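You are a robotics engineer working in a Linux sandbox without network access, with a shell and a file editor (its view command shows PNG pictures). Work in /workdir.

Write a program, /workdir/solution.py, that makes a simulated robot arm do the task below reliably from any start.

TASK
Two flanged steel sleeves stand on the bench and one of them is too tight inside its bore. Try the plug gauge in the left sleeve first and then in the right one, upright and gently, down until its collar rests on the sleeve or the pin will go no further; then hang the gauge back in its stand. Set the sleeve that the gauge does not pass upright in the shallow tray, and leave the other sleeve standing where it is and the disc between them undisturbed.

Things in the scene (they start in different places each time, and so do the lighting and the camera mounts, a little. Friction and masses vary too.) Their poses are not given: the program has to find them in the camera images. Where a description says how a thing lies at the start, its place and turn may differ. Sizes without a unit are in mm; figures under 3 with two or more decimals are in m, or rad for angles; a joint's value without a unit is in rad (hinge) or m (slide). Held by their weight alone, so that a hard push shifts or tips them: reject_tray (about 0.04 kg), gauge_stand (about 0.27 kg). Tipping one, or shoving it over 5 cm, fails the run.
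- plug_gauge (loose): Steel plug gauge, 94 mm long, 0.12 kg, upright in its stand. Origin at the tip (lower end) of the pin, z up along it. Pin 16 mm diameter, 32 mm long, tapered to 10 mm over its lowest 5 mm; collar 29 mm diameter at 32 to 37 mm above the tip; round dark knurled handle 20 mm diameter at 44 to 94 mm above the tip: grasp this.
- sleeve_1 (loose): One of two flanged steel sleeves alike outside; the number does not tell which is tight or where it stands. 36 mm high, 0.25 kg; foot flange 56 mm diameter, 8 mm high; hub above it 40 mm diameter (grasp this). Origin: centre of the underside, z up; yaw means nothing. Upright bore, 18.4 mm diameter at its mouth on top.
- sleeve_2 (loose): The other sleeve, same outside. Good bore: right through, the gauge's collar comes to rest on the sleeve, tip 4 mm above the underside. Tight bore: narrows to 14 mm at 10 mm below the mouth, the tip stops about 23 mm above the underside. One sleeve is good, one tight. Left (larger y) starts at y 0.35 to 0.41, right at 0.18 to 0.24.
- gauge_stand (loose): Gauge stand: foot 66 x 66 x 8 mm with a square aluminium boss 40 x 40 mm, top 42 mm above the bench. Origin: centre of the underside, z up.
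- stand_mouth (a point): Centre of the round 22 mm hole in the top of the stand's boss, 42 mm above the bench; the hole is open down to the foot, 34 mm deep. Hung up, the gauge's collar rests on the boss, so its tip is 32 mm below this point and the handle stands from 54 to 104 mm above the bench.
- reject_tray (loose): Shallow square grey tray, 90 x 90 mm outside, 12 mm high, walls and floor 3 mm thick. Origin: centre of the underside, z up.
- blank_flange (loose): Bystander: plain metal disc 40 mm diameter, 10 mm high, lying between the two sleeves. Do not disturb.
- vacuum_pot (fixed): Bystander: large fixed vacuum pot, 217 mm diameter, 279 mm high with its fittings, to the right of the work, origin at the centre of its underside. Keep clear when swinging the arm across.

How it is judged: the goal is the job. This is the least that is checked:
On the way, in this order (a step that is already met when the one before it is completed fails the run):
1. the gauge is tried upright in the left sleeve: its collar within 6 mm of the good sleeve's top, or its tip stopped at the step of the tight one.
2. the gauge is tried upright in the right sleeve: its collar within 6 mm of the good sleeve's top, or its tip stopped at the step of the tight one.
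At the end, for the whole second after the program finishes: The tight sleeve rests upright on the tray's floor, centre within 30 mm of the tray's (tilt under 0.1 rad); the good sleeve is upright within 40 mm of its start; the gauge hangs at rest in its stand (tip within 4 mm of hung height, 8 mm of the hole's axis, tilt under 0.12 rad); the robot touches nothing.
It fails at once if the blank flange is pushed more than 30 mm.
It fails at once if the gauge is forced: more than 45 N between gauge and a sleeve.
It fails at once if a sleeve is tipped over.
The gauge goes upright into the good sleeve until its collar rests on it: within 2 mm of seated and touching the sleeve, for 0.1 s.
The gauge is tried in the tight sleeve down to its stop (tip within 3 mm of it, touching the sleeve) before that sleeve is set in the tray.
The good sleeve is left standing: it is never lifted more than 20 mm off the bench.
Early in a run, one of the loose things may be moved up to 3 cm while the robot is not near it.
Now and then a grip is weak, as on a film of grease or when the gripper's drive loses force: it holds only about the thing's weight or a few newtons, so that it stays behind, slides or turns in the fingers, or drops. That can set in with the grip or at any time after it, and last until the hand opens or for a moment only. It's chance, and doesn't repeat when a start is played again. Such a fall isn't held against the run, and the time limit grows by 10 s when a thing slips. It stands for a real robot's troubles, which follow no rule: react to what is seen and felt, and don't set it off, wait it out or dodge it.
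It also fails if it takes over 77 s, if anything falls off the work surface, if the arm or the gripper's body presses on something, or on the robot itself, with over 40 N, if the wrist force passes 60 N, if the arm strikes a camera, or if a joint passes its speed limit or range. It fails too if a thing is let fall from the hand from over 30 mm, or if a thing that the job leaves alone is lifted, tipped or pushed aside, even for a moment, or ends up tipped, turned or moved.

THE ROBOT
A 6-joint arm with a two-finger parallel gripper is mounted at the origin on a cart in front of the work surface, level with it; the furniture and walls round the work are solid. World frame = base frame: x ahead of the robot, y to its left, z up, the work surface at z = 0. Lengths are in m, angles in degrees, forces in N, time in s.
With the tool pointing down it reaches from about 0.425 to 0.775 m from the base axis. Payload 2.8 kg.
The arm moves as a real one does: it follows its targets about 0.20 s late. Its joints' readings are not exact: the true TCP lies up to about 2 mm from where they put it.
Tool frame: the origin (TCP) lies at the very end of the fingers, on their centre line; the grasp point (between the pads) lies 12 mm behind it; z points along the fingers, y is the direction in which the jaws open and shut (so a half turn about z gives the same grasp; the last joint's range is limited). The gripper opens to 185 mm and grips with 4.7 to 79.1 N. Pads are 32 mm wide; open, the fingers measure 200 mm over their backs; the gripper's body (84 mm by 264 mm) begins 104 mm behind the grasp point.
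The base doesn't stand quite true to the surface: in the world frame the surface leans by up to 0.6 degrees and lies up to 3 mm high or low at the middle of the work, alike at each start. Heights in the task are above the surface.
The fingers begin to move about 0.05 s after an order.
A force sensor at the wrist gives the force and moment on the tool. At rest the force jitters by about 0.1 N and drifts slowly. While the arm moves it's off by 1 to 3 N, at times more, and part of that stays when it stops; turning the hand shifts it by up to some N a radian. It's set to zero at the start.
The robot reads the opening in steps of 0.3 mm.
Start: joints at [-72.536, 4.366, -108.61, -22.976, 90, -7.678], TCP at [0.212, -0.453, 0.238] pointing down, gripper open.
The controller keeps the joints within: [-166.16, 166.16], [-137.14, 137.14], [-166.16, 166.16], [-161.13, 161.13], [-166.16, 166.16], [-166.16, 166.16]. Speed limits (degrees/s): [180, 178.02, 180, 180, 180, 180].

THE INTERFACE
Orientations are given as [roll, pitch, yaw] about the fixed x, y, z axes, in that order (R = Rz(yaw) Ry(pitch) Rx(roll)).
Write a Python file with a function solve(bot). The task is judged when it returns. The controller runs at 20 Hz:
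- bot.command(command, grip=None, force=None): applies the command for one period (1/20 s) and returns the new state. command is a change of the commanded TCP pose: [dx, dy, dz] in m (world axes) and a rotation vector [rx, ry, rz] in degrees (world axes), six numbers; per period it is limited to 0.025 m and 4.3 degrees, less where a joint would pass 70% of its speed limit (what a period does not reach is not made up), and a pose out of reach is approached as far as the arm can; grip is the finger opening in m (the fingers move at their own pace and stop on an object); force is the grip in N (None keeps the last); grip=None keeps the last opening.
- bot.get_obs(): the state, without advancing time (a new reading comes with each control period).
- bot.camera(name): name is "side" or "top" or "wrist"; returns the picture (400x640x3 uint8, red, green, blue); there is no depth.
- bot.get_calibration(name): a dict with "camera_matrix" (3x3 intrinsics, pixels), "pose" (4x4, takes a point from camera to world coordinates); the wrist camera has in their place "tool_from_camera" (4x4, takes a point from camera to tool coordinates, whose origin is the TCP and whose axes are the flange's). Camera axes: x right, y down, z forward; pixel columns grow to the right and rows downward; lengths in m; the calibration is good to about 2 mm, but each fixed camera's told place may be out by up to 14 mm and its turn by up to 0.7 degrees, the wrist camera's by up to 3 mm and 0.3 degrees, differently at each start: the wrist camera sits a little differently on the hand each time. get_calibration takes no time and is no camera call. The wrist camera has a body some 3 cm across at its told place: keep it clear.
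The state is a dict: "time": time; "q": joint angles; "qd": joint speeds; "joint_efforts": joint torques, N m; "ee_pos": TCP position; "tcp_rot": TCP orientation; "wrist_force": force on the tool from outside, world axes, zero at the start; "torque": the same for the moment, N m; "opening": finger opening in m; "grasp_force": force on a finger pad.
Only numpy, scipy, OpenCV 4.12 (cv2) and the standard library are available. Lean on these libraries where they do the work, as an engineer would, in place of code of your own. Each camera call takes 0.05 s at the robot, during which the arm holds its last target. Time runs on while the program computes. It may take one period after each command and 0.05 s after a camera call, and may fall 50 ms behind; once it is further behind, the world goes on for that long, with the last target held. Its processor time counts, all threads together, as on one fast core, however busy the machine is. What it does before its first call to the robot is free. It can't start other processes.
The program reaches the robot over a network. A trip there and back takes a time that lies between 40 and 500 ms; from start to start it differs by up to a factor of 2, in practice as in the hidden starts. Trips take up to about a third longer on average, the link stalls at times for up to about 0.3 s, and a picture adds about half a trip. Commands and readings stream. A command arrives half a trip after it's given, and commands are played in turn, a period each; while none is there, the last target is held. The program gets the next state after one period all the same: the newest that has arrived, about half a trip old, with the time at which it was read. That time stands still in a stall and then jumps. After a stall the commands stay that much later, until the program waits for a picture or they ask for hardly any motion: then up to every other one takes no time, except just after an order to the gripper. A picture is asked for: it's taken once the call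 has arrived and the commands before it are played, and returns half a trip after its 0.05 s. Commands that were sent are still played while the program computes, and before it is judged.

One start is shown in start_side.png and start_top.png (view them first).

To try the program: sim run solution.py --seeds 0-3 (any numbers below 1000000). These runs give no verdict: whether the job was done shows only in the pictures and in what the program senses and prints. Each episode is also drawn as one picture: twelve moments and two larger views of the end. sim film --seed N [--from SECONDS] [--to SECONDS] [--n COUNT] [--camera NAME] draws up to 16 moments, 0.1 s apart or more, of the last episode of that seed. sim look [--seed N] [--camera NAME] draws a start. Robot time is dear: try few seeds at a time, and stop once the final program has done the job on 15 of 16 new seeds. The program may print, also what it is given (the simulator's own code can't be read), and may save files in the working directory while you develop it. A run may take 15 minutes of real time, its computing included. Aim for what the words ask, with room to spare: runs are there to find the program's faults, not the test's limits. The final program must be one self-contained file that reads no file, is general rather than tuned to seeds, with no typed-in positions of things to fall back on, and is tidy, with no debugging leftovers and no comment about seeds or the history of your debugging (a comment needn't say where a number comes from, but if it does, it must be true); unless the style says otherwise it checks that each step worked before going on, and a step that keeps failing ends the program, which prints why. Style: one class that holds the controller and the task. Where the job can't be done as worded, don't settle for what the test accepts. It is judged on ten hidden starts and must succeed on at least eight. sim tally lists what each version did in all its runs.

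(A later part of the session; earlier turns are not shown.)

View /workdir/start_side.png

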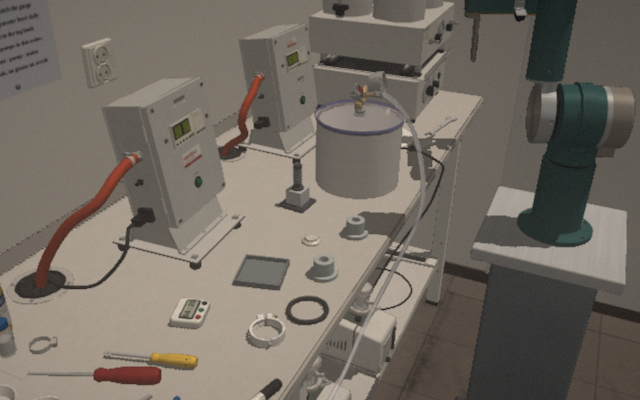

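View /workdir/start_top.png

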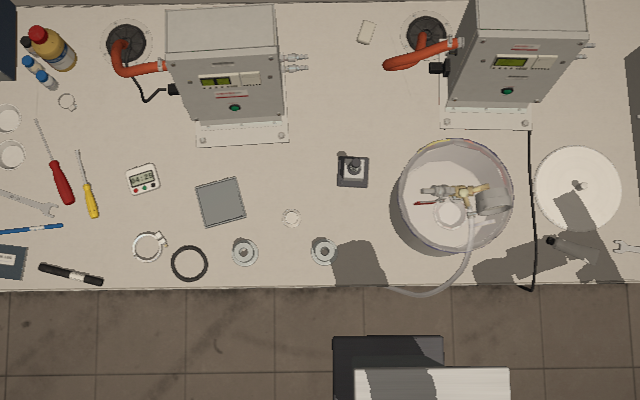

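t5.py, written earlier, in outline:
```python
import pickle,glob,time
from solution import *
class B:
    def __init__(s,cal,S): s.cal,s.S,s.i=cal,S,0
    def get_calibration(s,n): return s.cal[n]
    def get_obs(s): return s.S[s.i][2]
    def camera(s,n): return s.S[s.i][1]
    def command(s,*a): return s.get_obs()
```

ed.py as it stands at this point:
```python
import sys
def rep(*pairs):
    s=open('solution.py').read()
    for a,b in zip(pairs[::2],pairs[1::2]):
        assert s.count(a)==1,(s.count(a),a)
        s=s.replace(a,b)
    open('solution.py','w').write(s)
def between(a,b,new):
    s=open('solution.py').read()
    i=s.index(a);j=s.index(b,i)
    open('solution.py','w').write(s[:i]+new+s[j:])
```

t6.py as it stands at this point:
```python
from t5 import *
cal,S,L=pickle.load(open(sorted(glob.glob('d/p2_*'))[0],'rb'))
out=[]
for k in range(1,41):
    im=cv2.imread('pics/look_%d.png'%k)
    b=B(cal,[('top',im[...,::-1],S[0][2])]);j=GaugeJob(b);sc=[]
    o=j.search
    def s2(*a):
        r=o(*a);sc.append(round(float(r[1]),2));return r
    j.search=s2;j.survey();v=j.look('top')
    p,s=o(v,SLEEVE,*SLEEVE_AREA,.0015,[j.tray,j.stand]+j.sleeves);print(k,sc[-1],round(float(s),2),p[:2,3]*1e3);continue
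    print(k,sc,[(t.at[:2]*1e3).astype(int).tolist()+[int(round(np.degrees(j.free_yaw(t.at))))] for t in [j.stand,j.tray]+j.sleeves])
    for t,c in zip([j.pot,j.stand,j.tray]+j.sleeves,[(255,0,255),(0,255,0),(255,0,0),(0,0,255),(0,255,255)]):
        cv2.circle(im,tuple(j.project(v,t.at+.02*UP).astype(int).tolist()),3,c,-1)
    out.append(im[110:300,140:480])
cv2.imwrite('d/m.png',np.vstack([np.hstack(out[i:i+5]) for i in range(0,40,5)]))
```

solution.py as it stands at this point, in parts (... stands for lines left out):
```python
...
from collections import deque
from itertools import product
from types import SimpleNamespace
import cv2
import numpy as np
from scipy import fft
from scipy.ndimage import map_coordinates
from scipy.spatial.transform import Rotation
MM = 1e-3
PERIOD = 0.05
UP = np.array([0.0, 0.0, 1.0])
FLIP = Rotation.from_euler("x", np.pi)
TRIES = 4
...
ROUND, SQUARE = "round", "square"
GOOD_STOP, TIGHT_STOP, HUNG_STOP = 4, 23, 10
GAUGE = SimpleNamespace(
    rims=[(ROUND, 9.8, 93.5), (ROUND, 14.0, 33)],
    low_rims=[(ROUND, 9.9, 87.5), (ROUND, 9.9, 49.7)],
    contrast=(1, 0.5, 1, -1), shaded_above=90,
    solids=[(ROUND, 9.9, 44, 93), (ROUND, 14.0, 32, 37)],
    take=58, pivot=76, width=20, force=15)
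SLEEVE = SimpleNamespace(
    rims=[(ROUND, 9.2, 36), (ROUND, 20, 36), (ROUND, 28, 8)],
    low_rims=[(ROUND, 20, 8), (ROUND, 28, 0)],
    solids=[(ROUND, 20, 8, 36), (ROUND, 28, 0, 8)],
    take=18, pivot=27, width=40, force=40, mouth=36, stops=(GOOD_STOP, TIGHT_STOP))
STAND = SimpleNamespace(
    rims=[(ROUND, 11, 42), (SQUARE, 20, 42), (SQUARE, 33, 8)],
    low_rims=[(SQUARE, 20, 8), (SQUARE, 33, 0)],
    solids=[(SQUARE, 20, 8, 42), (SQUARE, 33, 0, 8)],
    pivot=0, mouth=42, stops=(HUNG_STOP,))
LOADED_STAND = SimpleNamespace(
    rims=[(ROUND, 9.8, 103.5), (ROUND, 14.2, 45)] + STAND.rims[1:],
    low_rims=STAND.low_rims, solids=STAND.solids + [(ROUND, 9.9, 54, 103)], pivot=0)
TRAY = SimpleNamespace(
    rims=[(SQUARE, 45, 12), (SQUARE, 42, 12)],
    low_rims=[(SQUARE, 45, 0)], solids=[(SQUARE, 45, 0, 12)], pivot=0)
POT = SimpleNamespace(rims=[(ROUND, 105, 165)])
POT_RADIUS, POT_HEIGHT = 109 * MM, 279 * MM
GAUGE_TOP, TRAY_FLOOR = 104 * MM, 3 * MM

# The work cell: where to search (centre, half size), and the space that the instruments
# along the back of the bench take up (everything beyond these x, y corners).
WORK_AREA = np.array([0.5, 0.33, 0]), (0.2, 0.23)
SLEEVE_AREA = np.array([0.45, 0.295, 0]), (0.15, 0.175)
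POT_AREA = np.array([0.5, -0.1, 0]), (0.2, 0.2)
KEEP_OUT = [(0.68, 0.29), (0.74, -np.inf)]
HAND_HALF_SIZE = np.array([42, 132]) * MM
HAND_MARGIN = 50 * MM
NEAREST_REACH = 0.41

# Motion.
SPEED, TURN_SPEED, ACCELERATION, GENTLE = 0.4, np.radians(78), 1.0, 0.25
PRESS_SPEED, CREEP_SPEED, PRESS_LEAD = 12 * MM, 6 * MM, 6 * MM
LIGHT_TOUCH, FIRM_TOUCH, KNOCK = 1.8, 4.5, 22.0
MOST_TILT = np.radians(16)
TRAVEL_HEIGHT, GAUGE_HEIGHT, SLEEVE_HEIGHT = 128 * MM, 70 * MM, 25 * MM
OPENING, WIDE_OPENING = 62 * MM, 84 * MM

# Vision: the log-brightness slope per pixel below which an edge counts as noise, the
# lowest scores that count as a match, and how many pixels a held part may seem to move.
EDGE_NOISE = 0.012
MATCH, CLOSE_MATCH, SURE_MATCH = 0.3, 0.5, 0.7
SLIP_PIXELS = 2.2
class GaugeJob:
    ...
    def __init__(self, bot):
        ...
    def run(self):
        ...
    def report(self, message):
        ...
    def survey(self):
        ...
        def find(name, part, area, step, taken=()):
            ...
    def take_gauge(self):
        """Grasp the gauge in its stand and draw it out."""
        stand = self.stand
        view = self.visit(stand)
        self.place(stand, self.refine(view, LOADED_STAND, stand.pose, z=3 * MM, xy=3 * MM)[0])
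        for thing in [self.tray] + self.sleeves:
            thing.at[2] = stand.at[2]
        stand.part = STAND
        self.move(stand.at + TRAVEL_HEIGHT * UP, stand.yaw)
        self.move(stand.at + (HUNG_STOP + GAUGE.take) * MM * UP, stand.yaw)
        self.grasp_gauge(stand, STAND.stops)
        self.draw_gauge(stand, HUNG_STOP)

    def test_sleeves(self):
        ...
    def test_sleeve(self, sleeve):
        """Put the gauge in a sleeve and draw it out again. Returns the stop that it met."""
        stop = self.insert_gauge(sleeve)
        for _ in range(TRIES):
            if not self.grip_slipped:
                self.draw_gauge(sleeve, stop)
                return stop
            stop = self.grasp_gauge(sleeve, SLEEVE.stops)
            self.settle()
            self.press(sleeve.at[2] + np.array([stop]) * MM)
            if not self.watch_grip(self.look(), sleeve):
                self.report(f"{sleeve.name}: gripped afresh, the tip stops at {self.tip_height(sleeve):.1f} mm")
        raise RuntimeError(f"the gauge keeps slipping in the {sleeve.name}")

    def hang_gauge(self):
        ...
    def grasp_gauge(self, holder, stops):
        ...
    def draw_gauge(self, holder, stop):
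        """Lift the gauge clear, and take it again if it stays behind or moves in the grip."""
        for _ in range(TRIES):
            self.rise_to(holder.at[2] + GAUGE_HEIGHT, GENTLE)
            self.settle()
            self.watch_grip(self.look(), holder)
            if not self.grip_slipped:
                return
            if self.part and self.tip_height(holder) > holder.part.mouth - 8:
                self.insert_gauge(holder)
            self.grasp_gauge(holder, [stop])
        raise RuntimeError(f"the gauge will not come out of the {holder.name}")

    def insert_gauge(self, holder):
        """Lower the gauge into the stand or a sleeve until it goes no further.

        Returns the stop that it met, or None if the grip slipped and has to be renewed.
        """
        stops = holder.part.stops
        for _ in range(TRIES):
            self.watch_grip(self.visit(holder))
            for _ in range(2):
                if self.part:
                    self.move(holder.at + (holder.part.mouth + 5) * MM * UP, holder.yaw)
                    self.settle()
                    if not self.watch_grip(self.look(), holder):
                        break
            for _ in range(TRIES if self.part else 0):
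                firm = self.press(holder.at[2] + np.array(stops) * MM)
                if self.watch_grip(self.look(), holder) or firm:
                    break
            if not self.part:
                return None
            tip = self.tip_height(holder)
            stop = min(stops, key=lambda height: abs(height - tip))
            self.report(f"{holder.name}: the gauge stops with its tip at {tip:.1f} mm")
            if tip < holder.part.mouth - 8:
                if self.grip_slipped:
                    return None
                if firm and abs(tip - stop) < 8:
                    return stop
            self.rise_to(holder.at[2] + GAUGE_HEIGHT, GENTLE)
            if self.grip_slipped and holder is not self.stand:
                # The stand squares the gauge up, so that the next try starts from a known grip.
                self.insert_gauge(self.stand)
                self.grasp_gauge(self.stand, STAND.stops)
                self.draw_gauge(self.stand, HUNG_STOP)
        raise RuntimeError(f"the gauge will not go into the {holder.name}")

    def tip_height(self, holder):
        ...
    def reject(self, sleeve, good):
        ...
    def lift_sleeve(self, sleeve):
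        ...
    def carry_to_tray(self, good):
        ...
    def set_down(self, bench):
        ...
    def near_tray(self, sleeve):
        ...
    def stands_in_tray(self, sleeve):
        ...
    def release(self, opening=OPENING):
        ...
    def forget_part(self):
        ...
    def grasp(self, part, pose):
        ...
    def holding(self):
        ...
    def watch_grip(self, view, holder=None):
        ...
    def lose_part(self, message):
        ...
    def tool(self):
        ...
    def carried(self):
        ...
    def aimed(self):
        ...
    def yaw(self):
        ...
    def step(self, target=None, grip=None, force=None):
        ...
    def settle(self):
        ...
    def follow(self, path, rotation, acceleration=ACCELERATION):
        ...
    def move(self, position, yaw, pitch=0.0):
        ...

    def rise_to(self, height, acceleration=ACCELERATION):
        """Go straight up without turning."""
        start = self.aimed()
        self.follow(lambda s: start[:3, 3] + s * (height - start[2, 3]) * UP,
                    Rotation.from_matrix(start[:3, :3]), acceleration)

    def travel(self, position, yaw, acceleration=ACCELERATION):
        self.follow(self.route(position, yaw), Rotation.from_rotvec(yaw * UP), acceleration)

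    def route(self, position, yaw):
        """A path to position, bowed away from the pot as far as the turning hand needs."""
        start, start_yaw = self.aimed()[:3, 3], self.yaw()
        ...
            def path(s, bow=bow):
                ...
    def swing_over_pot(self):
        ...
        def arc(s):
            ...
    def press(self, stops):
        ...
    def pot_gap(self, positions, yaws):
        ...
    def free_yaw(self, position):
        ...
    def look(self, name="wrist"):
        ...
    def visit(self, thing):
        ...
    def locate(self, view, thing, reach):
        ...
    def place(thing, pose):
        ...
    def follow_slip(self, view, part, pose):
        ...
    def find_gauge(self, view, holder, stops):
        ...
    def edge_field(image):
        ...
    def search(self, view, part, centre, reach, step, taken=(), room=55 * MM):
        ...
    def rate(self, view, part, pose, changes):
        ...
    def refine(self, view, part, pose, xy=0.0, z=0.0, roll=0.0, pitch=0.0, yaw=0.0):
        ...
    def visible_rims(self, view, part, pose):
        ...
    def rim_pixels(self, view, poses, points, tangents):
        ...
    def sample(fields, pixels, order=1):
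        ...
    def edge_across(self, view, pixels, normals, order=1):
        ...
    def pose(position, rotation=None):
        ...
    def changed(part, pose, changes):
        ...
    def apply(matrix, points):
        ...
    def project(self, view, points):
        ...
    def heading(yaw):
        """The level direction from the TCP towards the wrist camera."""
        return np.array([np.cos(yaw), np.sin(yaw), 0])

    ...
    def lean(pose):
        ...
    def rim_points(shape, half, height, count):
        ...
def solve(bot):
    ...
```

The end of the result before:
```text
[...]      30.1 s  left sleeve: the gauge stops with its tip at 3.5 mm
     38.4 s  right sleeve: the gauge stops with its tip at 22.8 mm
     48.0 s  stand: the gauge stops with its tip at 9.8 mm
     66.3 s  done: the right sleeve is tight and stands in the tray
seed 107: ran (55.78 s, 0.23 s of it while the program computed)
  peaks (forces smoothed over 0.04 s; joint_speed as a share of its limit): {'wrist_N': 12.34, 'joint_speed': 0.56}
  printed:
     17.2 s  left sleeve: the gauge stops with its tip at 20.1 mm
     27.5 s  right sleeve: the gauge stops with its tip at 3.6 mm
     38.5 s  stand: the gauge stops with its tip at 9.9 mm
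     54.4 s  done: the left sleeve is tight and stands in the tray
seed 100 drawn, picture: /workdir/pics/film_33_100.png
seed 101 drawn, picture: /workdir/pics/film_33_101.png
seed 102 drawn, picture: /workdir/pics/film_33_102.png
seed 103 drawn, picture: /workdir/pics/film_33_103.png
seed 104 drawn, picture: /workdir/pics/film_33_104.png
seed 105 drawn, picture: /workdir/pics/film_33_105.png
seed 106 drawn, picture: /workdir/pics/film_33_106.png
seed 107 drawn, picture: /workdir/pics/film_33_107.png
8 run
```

```bash
cd /workdir; sim run solution.py --seeds 108-115 | grep -v drawn; for s in $(seq 100 115); do sim look --seed $s --camera top >/dev/null; done; cat > fin.py <<'E'
import cv2,numpy as np,glob,sys
for k,seeds in enumerate((range(100,108),range(108,116))):
    out=[]
    for s in seeds:
        f=cv2.imread(sorted(glob.glob('pics/film_*_%d.png'%s))[-1])
        a=cv2.resize(cv2.imread('pics/look_%d.png'%s),(600,375))[100:290,110:430]
        t=f[675:1050,600:][100:290,110:430];w=cv2.resize(f[675:1000,:600],(350,190))
        r=np.hstack([a,t,w]);cv2.putText(r,str(s),(3,18),0,.7,(0,0,255),2);out.append(r)
    cv2.imwrite('d/f%d.png'%k,np.vstack([np.hstack(out[i:i+2]) for i in (0,2,4,6)]))
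print(f.shape)
E
python3 fin.py
```

View /workdir/d/f0.png

View /workdir/d/f1.png

```text
seed 108: ran (59.73 s, 0.57 s of it while the program computed)
  peaks (forces smoothed over 0.04 s; joint_speed as a share of its limit): {'wrist_N': 14.83, 'joint_speed': 0.43}
  printed:
     17.9 s  left sleeve: the gauge stops with its tip at 20.3 mm
     27.9 s  right sleeve: the gauge stops with its tip at 3.8 mm
     38.0 s  stand: the gauge stops with its tip at 9.9 mm
     45.2 s  the fingers have no proper grip
     58.3 s  done: the left sleeve is tight and stands in the tray
seed 109: ran (60.24 s, 0.28 s of it while the program computed)
  peaks (forces smoothed over 0.04 s; joint_speed as a share of its limit): {'wrist_N': 13.99, 'joint_speed': 0.36}
  printed:
     21.3 s  left sleeve: the gauge stops with its tip at 2.5 mm
     30.3 s  right sleeve: the gauge stops with its tip at 21.6 mm
     39.3 s  stand: the gauge stops with its tip at 9.9 mm
     58.9 s  done: the right sleeve is tight and stands in the tray
seed 110: ran (61.05 s, 0.6 s of it while the program computed)
  peaks (forces smoothed over 0.04 s; joint_speed as a share of its limit): {'wrist_N': 12.09, 'joint_speed': 0.51}
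  printed:
     22.0 s  left sleeve: the gauge stops with its tip at 2.2 mm
     31.3 s  right sleeve: the gauge stops with its tip at 20.9 mm
     41.8 s  stand: the gauge stops with its tip at 9.9 mm
     59.7 s  done: the right sleeve is tight and stands in the tray
seed 111: ran (55.48 s, 0.24 s of it while the program computed)
  peaks (forces smoothed over 0.04 s; joint_speed as a share of its limit): {'wrist_N': 11.49, 'joint_speed': 0.57}
  printed:
     17.3 s  left sleeve: the gauge stops with its tip at 21.7 mm
     27.1 s  right sleeve: the gauge stops with its tip at 5.1 mm
     36.6 s  stand: the gauge stops with its tip at 9.9 mm
     54.1 s  done: the left sleeve is tight and stands in the tray
seed 112: ran (52.74 s, 0.24 s of it while the program computed)
  peaks (forces smoothed over 0.04 s; joint_speed as a share of its limit): {'wrist_N': 12.42, 'joint_speed': 0.5}
  printed:
     16.6 s  left sleeve: the gauge stops with its tip at 19.4 mm
     26.1 s  right sleeve: the gauge stops with its tip at 2.8 mm
     35.3 s  stand: the gauge stops with its tip at 9.8 mm
     51.4 s  done: the left sleeve is tight and stands in the tray
seed 113: ran (54.78 s, 0.29 s of it while the program computed)
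  peaks (forces smoothed over 0.04 s; joint_speed as a share of its limit): {'wrist_N': 11.7, 'joint_speed': 0.47}
  printed:
     16.7 s  left sleeve: the gauge stops with its tip at 20.8 mm
     26.4 s  right sleeve: the gauge stops with its tip at 4.0 mm
     35.7 s  stand: the gauge stops with its tip at 9.9 mm
     53.5 s  done: the left sleeve is tight and stands in the tray
seed 114: ran (56.38 s, 0.2 s of it while the program computed)
  peaks (forces smoothed over 0.04 s; joint_speed as a share of its limit): {'wrist_N': 14.79, 'joint_speed': 0.49}
  printed:
     21.0 s  left sleeve: the gauge stops with its tip at 3.0 mm
     29.6 s  right sleeve: the gauge stops with its tip at 21.8 mm
     38.5 s  stand: the gauge stops with its tip at 9.8 mm
     55.1 s  done: the right sleeve is tight and stands in the tray
seed 115: ran (56.98 s, 0.19 s of it while the program computed)
  peaks (forces smoothed over 0.04 s; joint_speed as a share of its limit): {'wrist_N': 12.91, 'joint_speed': 0.54}
  printed:
     19.1 s  left sleeve: the gauge stops with its tip at 3.3 mm
     27.1 s  right sleeve: the gauge stops with its tip at 22.4 mm
     36.4 s  stand: the gauge stops with its tip at 9.9 mm
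     55.7 s  done: the right sleeve is tight and stands in the tray
8 run
[ WARN:0@0.063] global loadsave.cpp:275 findDecoder imread_('pics/look_100.png'): can't open/read file: check file path/integrity
Traceback (most recent call last):
  File "/workdir/fin.py", line 6, in <module>
    a=cv2.resize(cv2.imread('pics/look_%d.png'%s),(600,375))[100:290,110:430]
      ~~~~~~~~~~^^^^^^^^^^^^^^^^^^^^^^^^^^^^^^^^^^^^^^^^^^^^
cv2.error: OpenCV(4.12.0) /io/opencv/modules/imgproc/src/resize.cpp:4208: error: (-215:Assertion failed) !ssize.empty() in function 'resize'
```

```text
The path /workdir/d/f0.png does not exist. Please provide a valid path.
```

```text
The path /workdir/d/f1.png does not exist. Please provide a valid path.
```

```bash
cd /workdir; ls -t pics | head -20; sim look --seed 100 --camera top
```

```text
look_56.png
look_55.png
look_54.png
look_53.png
look_52.png
look_51.png
look_50.png
look_49.png
look_48.png
look_47.png
look_46.png
look_45.png
look_44.png
look_43.png
look_42.png
look_41.png
film_41_115.png
film_41_114.png
film_41_113.png
film_41_112.png
picture: /workdir/pics/look_57.png
```

```bash
cd /workdir; sed -i "s/look_%d.png'%s)/look_%d.png'%(s-59))/" fin.py; python3 fin.py; sim tally
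```

View /workdir/d/f0.png

View /workdir/d/f1.png

```text
(1125, 1200, 3)
version 1, p0.py: 1 runs, on seeds 0; peak wrist force 1 N, highest fall 0 mm, largest shift of a thing to be left alone 0 mm
version 2, p1.py: 3 runs, on seeds 2-4; peak wrist force 2 N, highest fall 0 mm, largest shift of a thing to be left alone 0 mm
version 3, p2.py: 2 runs, on seeds 3-4; peak wrist force 25 N, highest fall 0 mm, largest shift of a thing to be left alone 133 mm
version 4, dev.py: 4 runs, on seeds 4-7; peak wrist force 21 N, highest fall 0 mm, largest shift of a thing to be left alone 3 mm
version 5, dev.py: 8 runs, on seeds 11-18; peak wrist force 23 N, highest fall 0 mm, largest shift of a thing to be left alone 3 mm
version 6, devA.py: 1 runs, on seeds 11; peak wrist force 13 N, highest fall 10 mm, largest shift of a thing to be left alone 0 mm
version 7, devB.py: 1 runs, on seeds 12; peak wrist force 14 N, highest fall 8 mm, largest shift of a thing to be left alone 3 mm
version 8, dev.py: 1 runs, on seeds 15; peak wrist force 18 N, highest fall 0 mm, largest shift of a thing to be left alone 3 mm
version 9, devA.py: 2 runs, on seeds 11-12; peak wrist force 60 N, highest fall 16 mm, largest shift of a thing to be left alone 13 mm
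version 10, devA.py: 2 runs, on seeds 11-12; peak wrist force 14 N, highest fall 22 mm, largest shift of a thing to be left alone 9 mm
version 11, solution.py as it stands: 16 runs, on seeds 100-115; peak wrist force 18 N, highest fall 0 mm, largest shift of a thing to be left alone 4 mm
```

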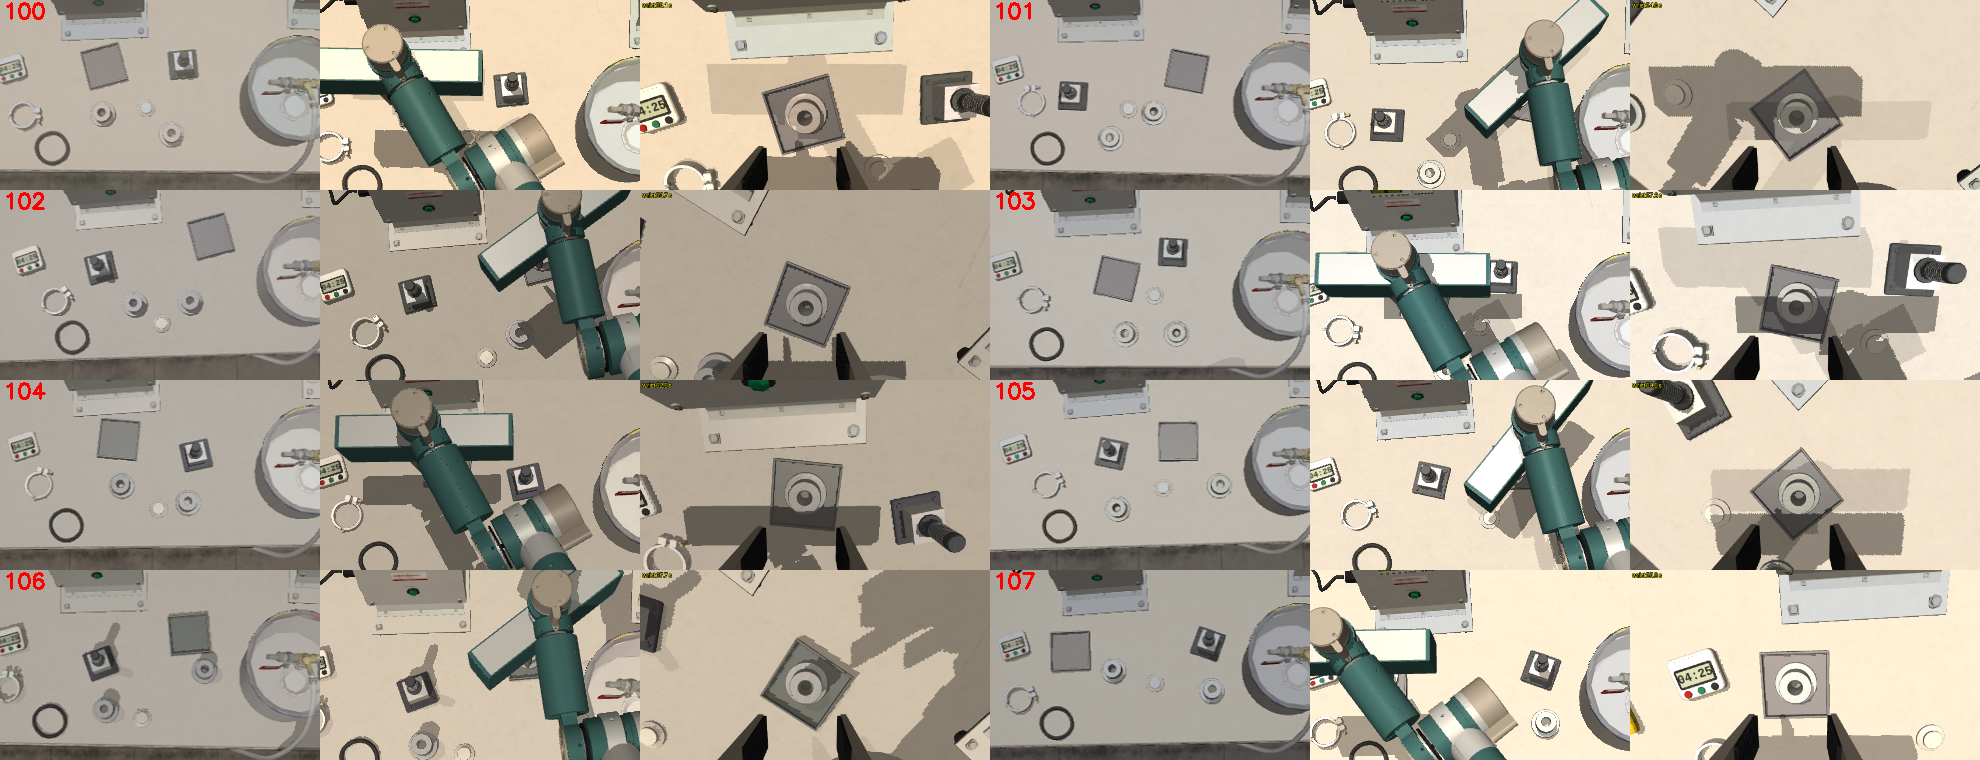

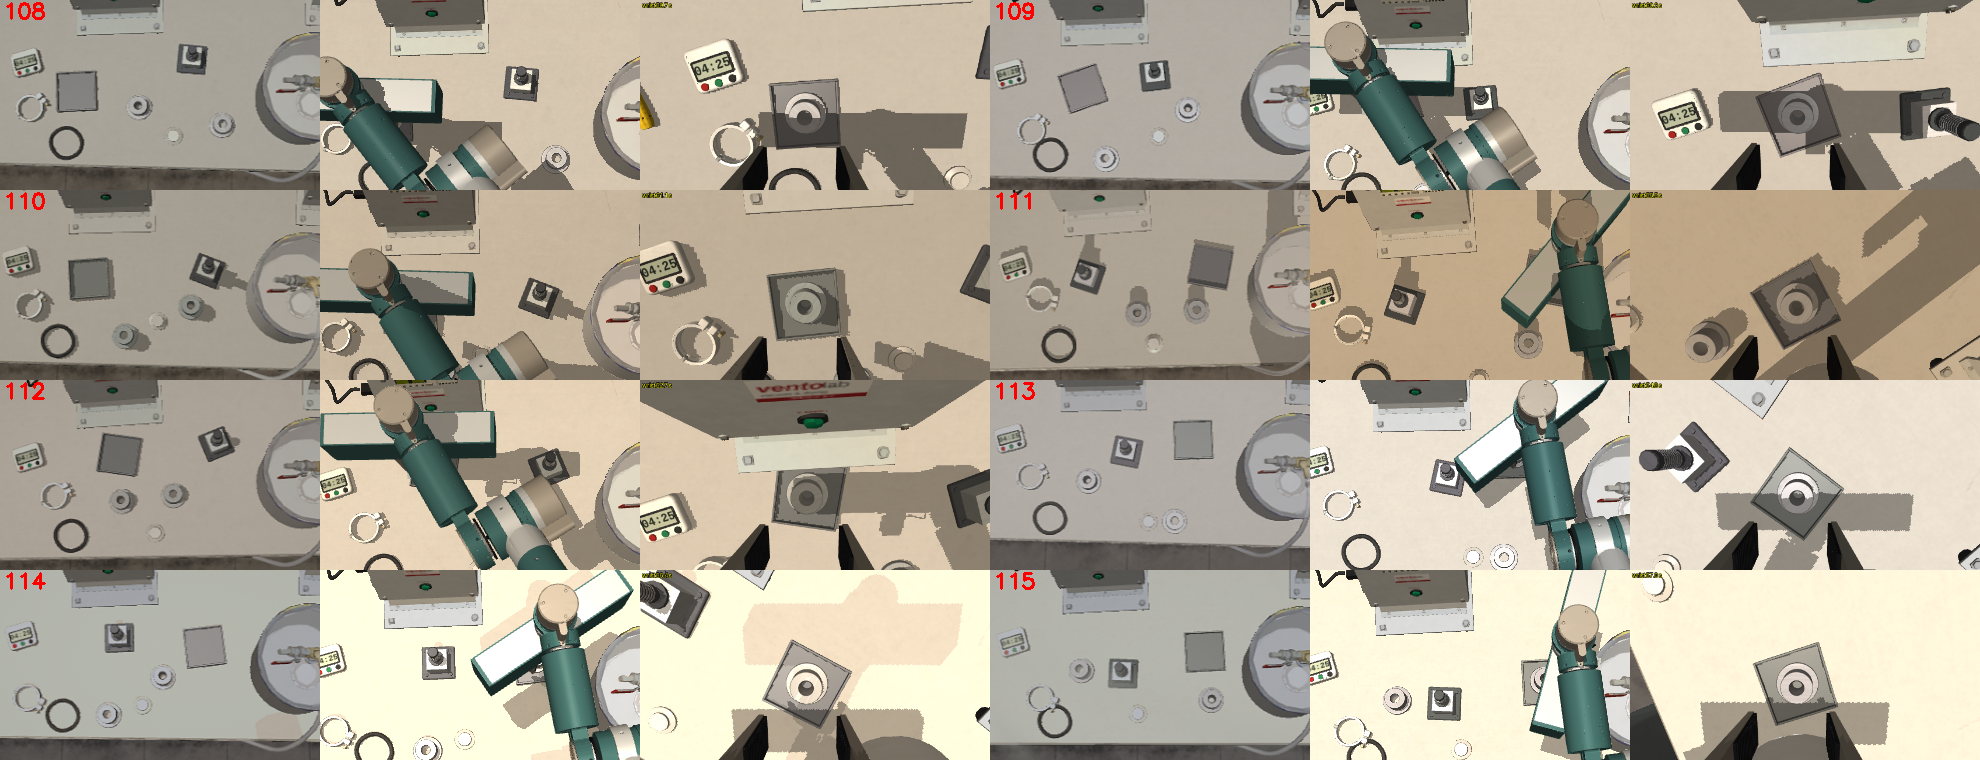

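```bash
cd /workdir; for s in $(seq 200 243); do sim look --seed $s --camera top >/dev/null; done; cat > t11.py <<'E'
from t5 import *
import solution
cal,S,L=pickle.load(open(sorted(glob.glob('d/p2_*'))[0],'rb'))
R=[]
for k in [*range(1,57),*range(58,102)]:
    im=cv2.imread('pics/look_%d.png'%k)
    b=B(cal,[('top',im[...,::-1],S[0][2])]);j=GaugeJob(b);v=j.look('top')
    pot=j.search(v,POT,*POT_AREA,.002)[0][:3,3];off=pot-[.483,-.032,0]
    T=lambda r:SimpleNamespace(at=r[0][:3,3],s=r[1])
    tr=T(j.search(v,TRAY,WORK_AREA[0]+off,(.22,.26),.002));st=T(j.search(v,LOADED_STAND,WORK_AREA[0]+off,(.22,.26),.002,[tr]))
    t=[tr,st]
    for n in range(3): t.append(T(j.search(v,SLEEVE,np.array([.45,.3,0])+off,(.16,.21),.0015,t)))
    a,c=sorted(t[2:4],key=lambda q:-q.at[1])
    R.append(np.r_[(a.at-off)[:2],(c.at-off)[:2],(tr.at-off)[:2],(st.at-off)[:2],t[3].s,t[4].s,t[3].s-t[4].s]*1e3)
R=np.sort(np.array(R),0);np.set_printoptions(precision=0,linewidth=200);print('Lx Ly Rx Ry trx try stx sty s2 false margin');print(R[:4]);print(R[-6:])
E
python3 t11.py
```

```text
Lx Ly Rx Ry trx try stx sty s2 false margin
[[360. 303. 360. 130. 474. 152. 466. 154. 464. 257. 119.]
 [362. 314. 370. 135. 486. 160. 476. 156. 473. 271. 120.]
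 [368. 314. 378. 138. 488. 162. 480. 162. 482. 274. 141.]
 [369. 321. 380. 139. 494. 164. 480. 168. 483. 279. 142.]]
[[480. 420. 479. 279. 596. 464. 592. 454. 655. 375. 340.]
 [480. 432. 480. 286. 598. 466. 596. 466. 658. 382. 353.]
 [480. 434. 483. 290. 600. 468. 598. 472. 669. 387. 362.]
 [489. 441. 486. 291. 602. 474. 602. 482. 674. 392. 374.]
 [497. 441. 494. 292. 604. 482. 606. 484. 677. 394. 378.]
 [498. 448. 494. 302. 608. 492. 608. 488. 689. 398. 386.]]
```

```bash
cd /workdir; cp solution.py d/v11.py; python3 - <<'E'
from ed import *
rep('np.array([0.45, 0.295, 0]), (0.15, 0.175)','np.array([0.45, 0.3, 0]), (0.16, 0.21)',
'''            self.rise_to(holder.at[2] + GAUGE_HEIGHT, GENTLE)
            self.settle()
''','''            self.withdraw(holder.at[2] + GAUGE_HEIGHT)
            self.settle()
''','''            self.rise_to(holder.at[2] + GAUGE_HEIGHT, GENTLE)
''','''            self.withdraw(holder.at[2] + GAUGE_HEIGHT)
''','''    def travel(self''','''    def withdraw(self, height):
        """Rise out of a bore.

        The elbow sticks at the start of a rise, which pulls the hand towards the base and
        would drag the bore along. A short swerve the other way makes up for it.
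        """
        start = self.aimed()
        distance = height - start[2, 3]
        outward = self.heading(np.arctan2(start[1, 3], start[0, 3]))

        def path(s):
            swerve = np.sin(np.pi * np.sqrt(np.clip(s * distance / ELBOW_RISE, 0, 1)))
            return start[:3, 3] + s * distance * UP + swerve * ELBOW_SWERVE * outward

        self.follow(path, Rotation.from_matrix(start[:3, :3]), GENTLE)

    def travel(self''','MOST_TILT = np.radians(16)\n','MOST_TILT = np.radians(16)\nELBOW_SWERVE, ELBOW_RISE = 2.5 * MM, 25 * MM\n',
'"""The level direction from the TCP towards the wrist camera."""','"""The level direction at yaw; at the hand\'s yaw it points from the TCP to the camera."""')
E
cat solution.py devtail.py > dev.py; sim run dev.py --seeds 20; python3 -c "
import pickle,glob,numpy as np
np.set_printoptions(precision=1,suppress=True,linewidth=250)
cal,S,L=pickle.load(open(sorted(glob.glob('d/r_*'))[-1],'rb'))
t=np.array([o['time'] for _,o in L]);Z=np.array([o['ee_pos'] for _,o in L]);Tg=np.array([p for p,_ in L])
for a,s in zip(S,S[1:]):
  if s[3]=='draw_gauge':
    m=(t>a[2]['time'])&(t<s[2]['time']);p=Tg[m][-1];u=p[:2]/np.hypot(*p[:2]);print(((Z[m]-p)[:,:2]@u*1e3)[:20]);print((Z[m][:20,2]-Z[m][0,2])*1e3)
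"; sim tally | tail -1
```

```text
seed 20: ran (57.4 s, 1.18 s of it while the program computed)
  peaks (forces smoothed over 0.04 s; joint_speed as a share of its limit): {'wrist_N': 14.03, 'joint_speed': 0.43}
  printed:
     19.4 s  left sleeve: the gauge stops with its tip at 1.9 mm
     27.7 s  right sleeve: the gauge stops with its tip at 21.2 mm
     38.4 s  stand: the gauge stops with its tip at 9.9 mm
     56.1 s  done: the right sleeve is tight and stands in the tray
    d/r_1799220411465.pkl
seed 20 drawn, picture: /workdir/pics/film_42_20.png
1 run
[ 0.   0.  -0.   0.   0.1  0.  -0.  -0.1 -0.4 -0.4 -0.1  0.2  0.4  0.4  0.3  0.2  0.1  0.1  0.1  0.2]
[ 0.   0.  -0.  -0.  -0.  -0.1 -0.1  0.   0.4  1.6  4.9  8.5 11.8 16.6 19.2 24.3 27.4 31.1 34.8 38.9]
[ 1.2  1.1  1.1  1.1  1.1  1.   0.8 -0.  -1.2 -1.8 -1.6 -1.  -0.5 -0.3 -0.3 -0.3 -0.3 -0.2 -0.2 -0.1]
[ 0.  -0.  -0.  -0.  -0.  -0.1  0.   0.1  0.3  1.8  4.7  8.5 12.7 16.9 21.7 25.8 29.8 33.9 37.9 41.1]
[ 0.9  0.9  0.9  0.9  0.7  0.5  0.1 -0.4 -1.1 -1.3 -1.1 -0.3  0.   0.2  0.1  0.1  0.  -0.  -0.1 -0. ]
[ 0.  -0.   0.  -0.  -0.1 -0.2  0.   0.4  1.1  2.9  4.7  9.2 12.3 16.6 19.6 23.2 26.6 29.9 33.  36.6]
The program as it stands hasn't run.
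```

```bash
cd /workdir; sim run solution.py --seeds 300-307 | grep -v drawn;  sim run solution.py --seeds 308-315 | grep -v drawn; sim tally | tail -2; cat > fin.py <<'E'
import cv2,numpy as np,glob
out=[]
for s in range(300,316):
    f=cv2.imread(sorted(glob.glob('pics/film_*_%d.png'%s))[-1])
    r=np.hstack([cv2.resize(f[450:675,900:][50:200,60:240],(240,200)),cv2.resize(f[675:1000,:600],(370,200))]);cv2.putText(r,str(s),(3,18),0,.7,(0,0,255),2);out.append(r)
out+=[out[0]*0]*2
cv2.imwrite('d/f0.png',np.vstack([np.hstack(out[i:i+3]) for i in range(0,18,3)]))
E
python3 fin.py
```

View /workdir/d/f0.png

```text
seed 300: ran (56.22 s, 0.38 s of it while the program computed)
  peaks (forces smoothed over 0.04 s; joint_speed as a share of its limit): {'wrist_N': 14.56, 'joint_speed': 0.52}
  printed:
     19.1 s  left sleeve: the gauge stops with its tip at 1.7 mm
     29.9 s  right sleeve: the gauge stops with its tip at 21.0 mm
     38.6 s  stand: the gauge stops with its tip at 9.8 mm
     54.9 s  done: the right sleeve is tight and stands in the tray
seed 301: ran (56.07 s, 0.51 s of it while the program computed)
  peaks (forces smoothed over 0.04 s; joint_speed as a share of its limit): {'wrist_N': 16.25, 'joint_speed': 0.41}
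  printed:
     20.1 s  left sleeve: the gauge stops with its tip at 3.7 mm
     28.8 s  right sleeve: the gauge stops with its tip at 22.1 mm
     37.8 s  stand: the gauge stops with its tip at 9.9 mm
     54.7 s  done: the right sleeve is tight and stands in the tray
seed 302: ran (66.47 s, 0.46 s of it while the program computed)
  peaks (forces smoothed over 0.04 s; joint_speed as a share of its limit): {'wrist_N': 14.39, 'joint_speed': 0.47}
  printed:
     11.7 s  the part has moved -3 mm along the fingers and leans 1 degrees
     18.4 s  stand: the gauge stops with its tip at 9.6 mm
     30.3 s  left sleeve: the gauge stops with its tip at 4.0 mm
     39.1 s  right sleeve: the gauge stops with its tip at 22.0 mm
     48.4 s  stand: the gauge stops with its tip at 9.8 mm
     65.1 s  done: the right sleeve is tight and stands in the tray
seed 303: ran (55.37 s, 0.4 s of it while the program computed)
  peaks (forces smoothed over 0.04 s; joint_speed as a share of its limit): {'wrist_N': 13.26, 'joint_speed': 0.44}
  printed:
     18.8 s  left sleeve: the gauge stops with its tip at 2.3 mm
     26.8 s  right sleeve: the gauge stops with its tip at 21.2 mm
     36.4 s  stand: the gauge stops with its tip at 9.9 mm
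     54.0 s  done: the right sleeve is tight and stands in the tray
seed 304: ran (57.93 s, 0.57 s of it while the program computed)
  peaks (forces smoothed over 0.04 s; joint_speed as a share of its limit): {'wrist_N': 15.68, 'joint_speed': 0.44}
  printed:
     17.8 s  the part has moved +3 mm along the fingers and leans 0 degrees
     17.8 s  left sleeve: the gauge stops with its tip at 20.1 mm
     22.2 s  left sleeve: gripped afresh, the tip stops at 22.8 mm
     31.2 s  right sleeve: the gauge stops with its tip at 6.1 mm
     39.9 s  stand: the gauge stops with its tip at 12.1 mm
     56.6 s  done: the left sleeve is tight and stands in the tray
seed 305: ran (62.93 s, 0.28 s of it while the program computed)
  peaks (forces smoothed over 0.04 s; joint_speed as a share of its limit): {'wrist_N': 17.21, 'joint_speed': 0.55}
  printed:
     19.6 s  left sleeve: the gauge stops with its tip at 1.9 mm
     28.7 s  right sleeve: the gauge stops with its tip at 20.7 mm
     39.2 s  stand: the gauge stops with its tip at 9.9 mm
     48.1 s  the part has left the fingers
     61.6 s  done: the right sleeve is tight and stands in the tray
seed 306: ran (62.83 s, 0.38 s of it while the program computed)
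  peaks (forces smoothed over 0.04 s; joint_speed as a share of its limit): {'wrist_N': 13.65, 'joint_speed': 0.46}
  printed:
     10.9 s  the part has left the fingers
     24.6 s  the part has moved +3 mm along the fingers and leans 0 degrees
     24.6 s  left sleeve: the gauge stops with its tip at 1.5 mm
     28.6 s  left sleeve: gripped afresh, the tip stops at 3.9 mm
     37.0 s  right sleeve: the gauge stops with its tip at 23.0 mm
     45.9 s  stand: the gauge stops with its tip at 10.6 mm
     61.5 s  done: the right sleeve is tight and stands in the tray
seed 307: ran (57.99 s, 0.44 s of it while the program computed)
  peaks (forces smoothed over 0.04 s; joint_speed as a share of its limit): {'wrist_N': 17.54, 'joint_speed': 0.39}
  printed:
     19.8 s  left sleeve: the gauge stops with its tip at 21.4 mm
     30.5 s  right sleeve: the gauge stops with its tip at 4.9 mm
     40.2 s  stand: the gauge stops with its tip at 9.9 mm
     56.6 s  done: the left sleeve is tight and stands in the tray
8 run
seed 308: ran (57.64 s, 0.35 s of it while the program computed)
  peaks (forces smoothed over 0.04 s; joint_speed as a share of its limit): {'wrist_N': 13.58, 'joint_speed': 0.45}
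  printed:
     19.8 s  left sleeve: the gauge stops with its tip at 3.7 mm
     29.3 s  right sleeve: the gauge stops with its tip at 22.5 mm
     38.6 s  stand: the gauge stops with its tip at 9.9 mm
     56.3 s  done: the right sleeve is tight and stands in the tray
seed 309: ran (61.13 s, 0.36 s of it while the program computed)
  peaks (forces smoothed over 0.04 s; joint_speed as a share of its limit): {'wrist_N': 15.17, 'joint_speed': 0.53}
  printed:
     18.9 s  left sleeve: the gauge stops with its tip at 21.0 mm
     29.9 s  right sleeve: the gauge stops with its tip at 4.2 mm
     39.2 s  stand: the gauge stops with its tip at 9.9 mm
     59.7 s  done: the left sleeve is tight and stands in the tray
seed 310: ran (54.09 s, 0.41 s of it while the program computed)
  peaks (forces smoothed over 0.04 s; joint_speed as a share of its limit): {'wrist_N': 19.26, 'joint_speed': 0.28}
  printed:
     18.6 s  left sleeve: the gauge stops with its tip at 19.8 mm
     28.4 s  right sleeve: the gauge stops with its tip at 3.4 mm
     37.4 s  stand: the gauge stops with its tip at 9.9 mm
     52.8 s  done: the left sleeve is tight and stands in the tray
seed 311: ran (55.04 s, 0.53 s of it while the program computed)
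  peaks (forces smoothed over 0.04 s; joint_speed as a share of its limit): {'wrist_N': 15.61, 'joint_speed': 0.45}
  printed:
     17.2 s  left sleeve: the gauge stops with its tip at 20.4 mm
     27.6 s  right sleeve: the gauge stops with its tip at 4.5 mm
     36.8 s  stand: the gauge stops with its tip at 9.9 mm
     53.6 s  done: the left sleeve is tight and stands in the tray
seed 312: ran (59.87 s, 0.37 s of it while the program computed)
  peaks (forces smoothed over 0.04 s; joint_speed as a share of its limit): {'wrist_N': 15.94, 'joint_speed': 0.33}
  printed:
     18.8 s  left sleeve: the gauge stops with its tip at 21.0 mm
     29.4 s  right sleeve: the gauge stops with its tip at 4.8 mm
     39.3 s  stand: the gauge stops with its tip at 9.8 mm
     58.5 s  done: the left sleeve is tight and stands in the tray
seed 313: ran (54.66 s, 0.17 s of it while the program computed)
  peaks (forces smoothed over 0.04 s; joint_speed as a share of its limit): {'wrist_N': 14.69, 'joint_speed': 0.5}
  printed:
     17.5 s  left sleeve: the gauge stops with its tip at 22.1 mm
     27.7 s  right sleeve: the gauge stops with its tip at 5.2 mm
     37.1 s  stand: the gauge stops with its tip at 9.9 mm
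     53.3 s  done: the left sleeve is tight and stands in the tray
seed 314: ran (56.22 s, 0.64 s of it while the program computed)
  peaks (forces smoothed over 0.04 s; joint_speed as a share of its limit): {'wrist_N': 14.34, 'joint_speed': 0.43}
  printed:
     18.7 s  left sleeve: the gauge stops with its tip at 2.3 mm
     26.8 s  right sleeve: the gauge stops with its tip at 21.2 mm
     36.7 s  stand: the gauge stops with its tip at 9.9 mm
     54.9 s  done: the right sleeve is tight and stands in the tray
seed 315: ran (54.08 s, 0.35 s of it while the program computed)
  peaks (forces smoothed over 0.04 s; joint_speed as a share of its limit): {'wrist_N': 16.16, 'joint_speed': 0.57}
  printed:
     16.9 s  left sleeve: the gauge stops with its tip at 22.4 mm
     26.6 s  right sleeve: the gauge stops with its tip at 5.4 mm
     36.0 s  stand: the gauge stops with its tip at 9.9 mm
     52.8 s  done: the left sleeve is tight and stands in the tray
8 run
version 12, dev.py: 1 runs, on seeds 20; peak wrist force 14 N, highest fall 0 mm, largest shift of a thing to be left alone 1 mm
version 13, solution.py as it stands: 16 runs, on seeds 300-315; peak wrist force 19 N, highest fall 23 mm, largest shift of a thing to be left alone 1 mm
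```

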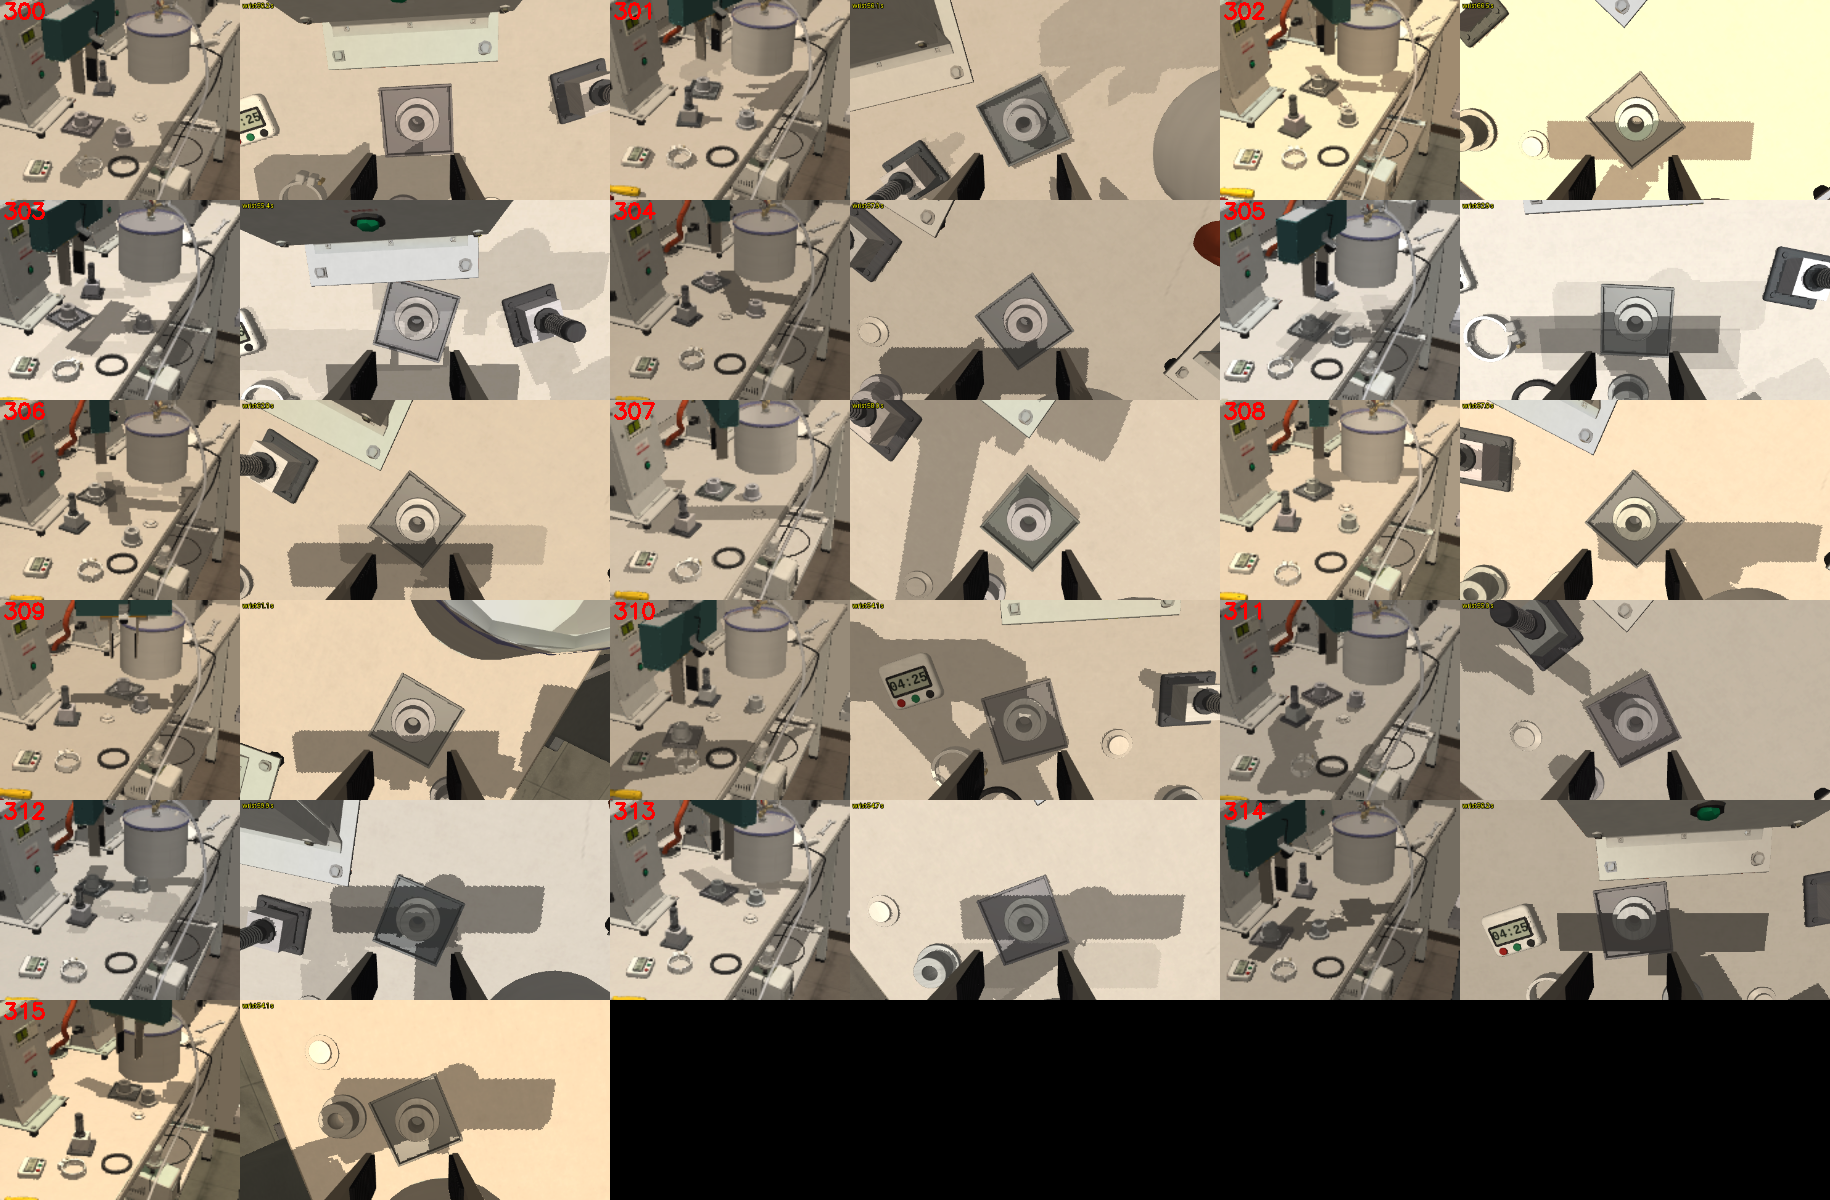

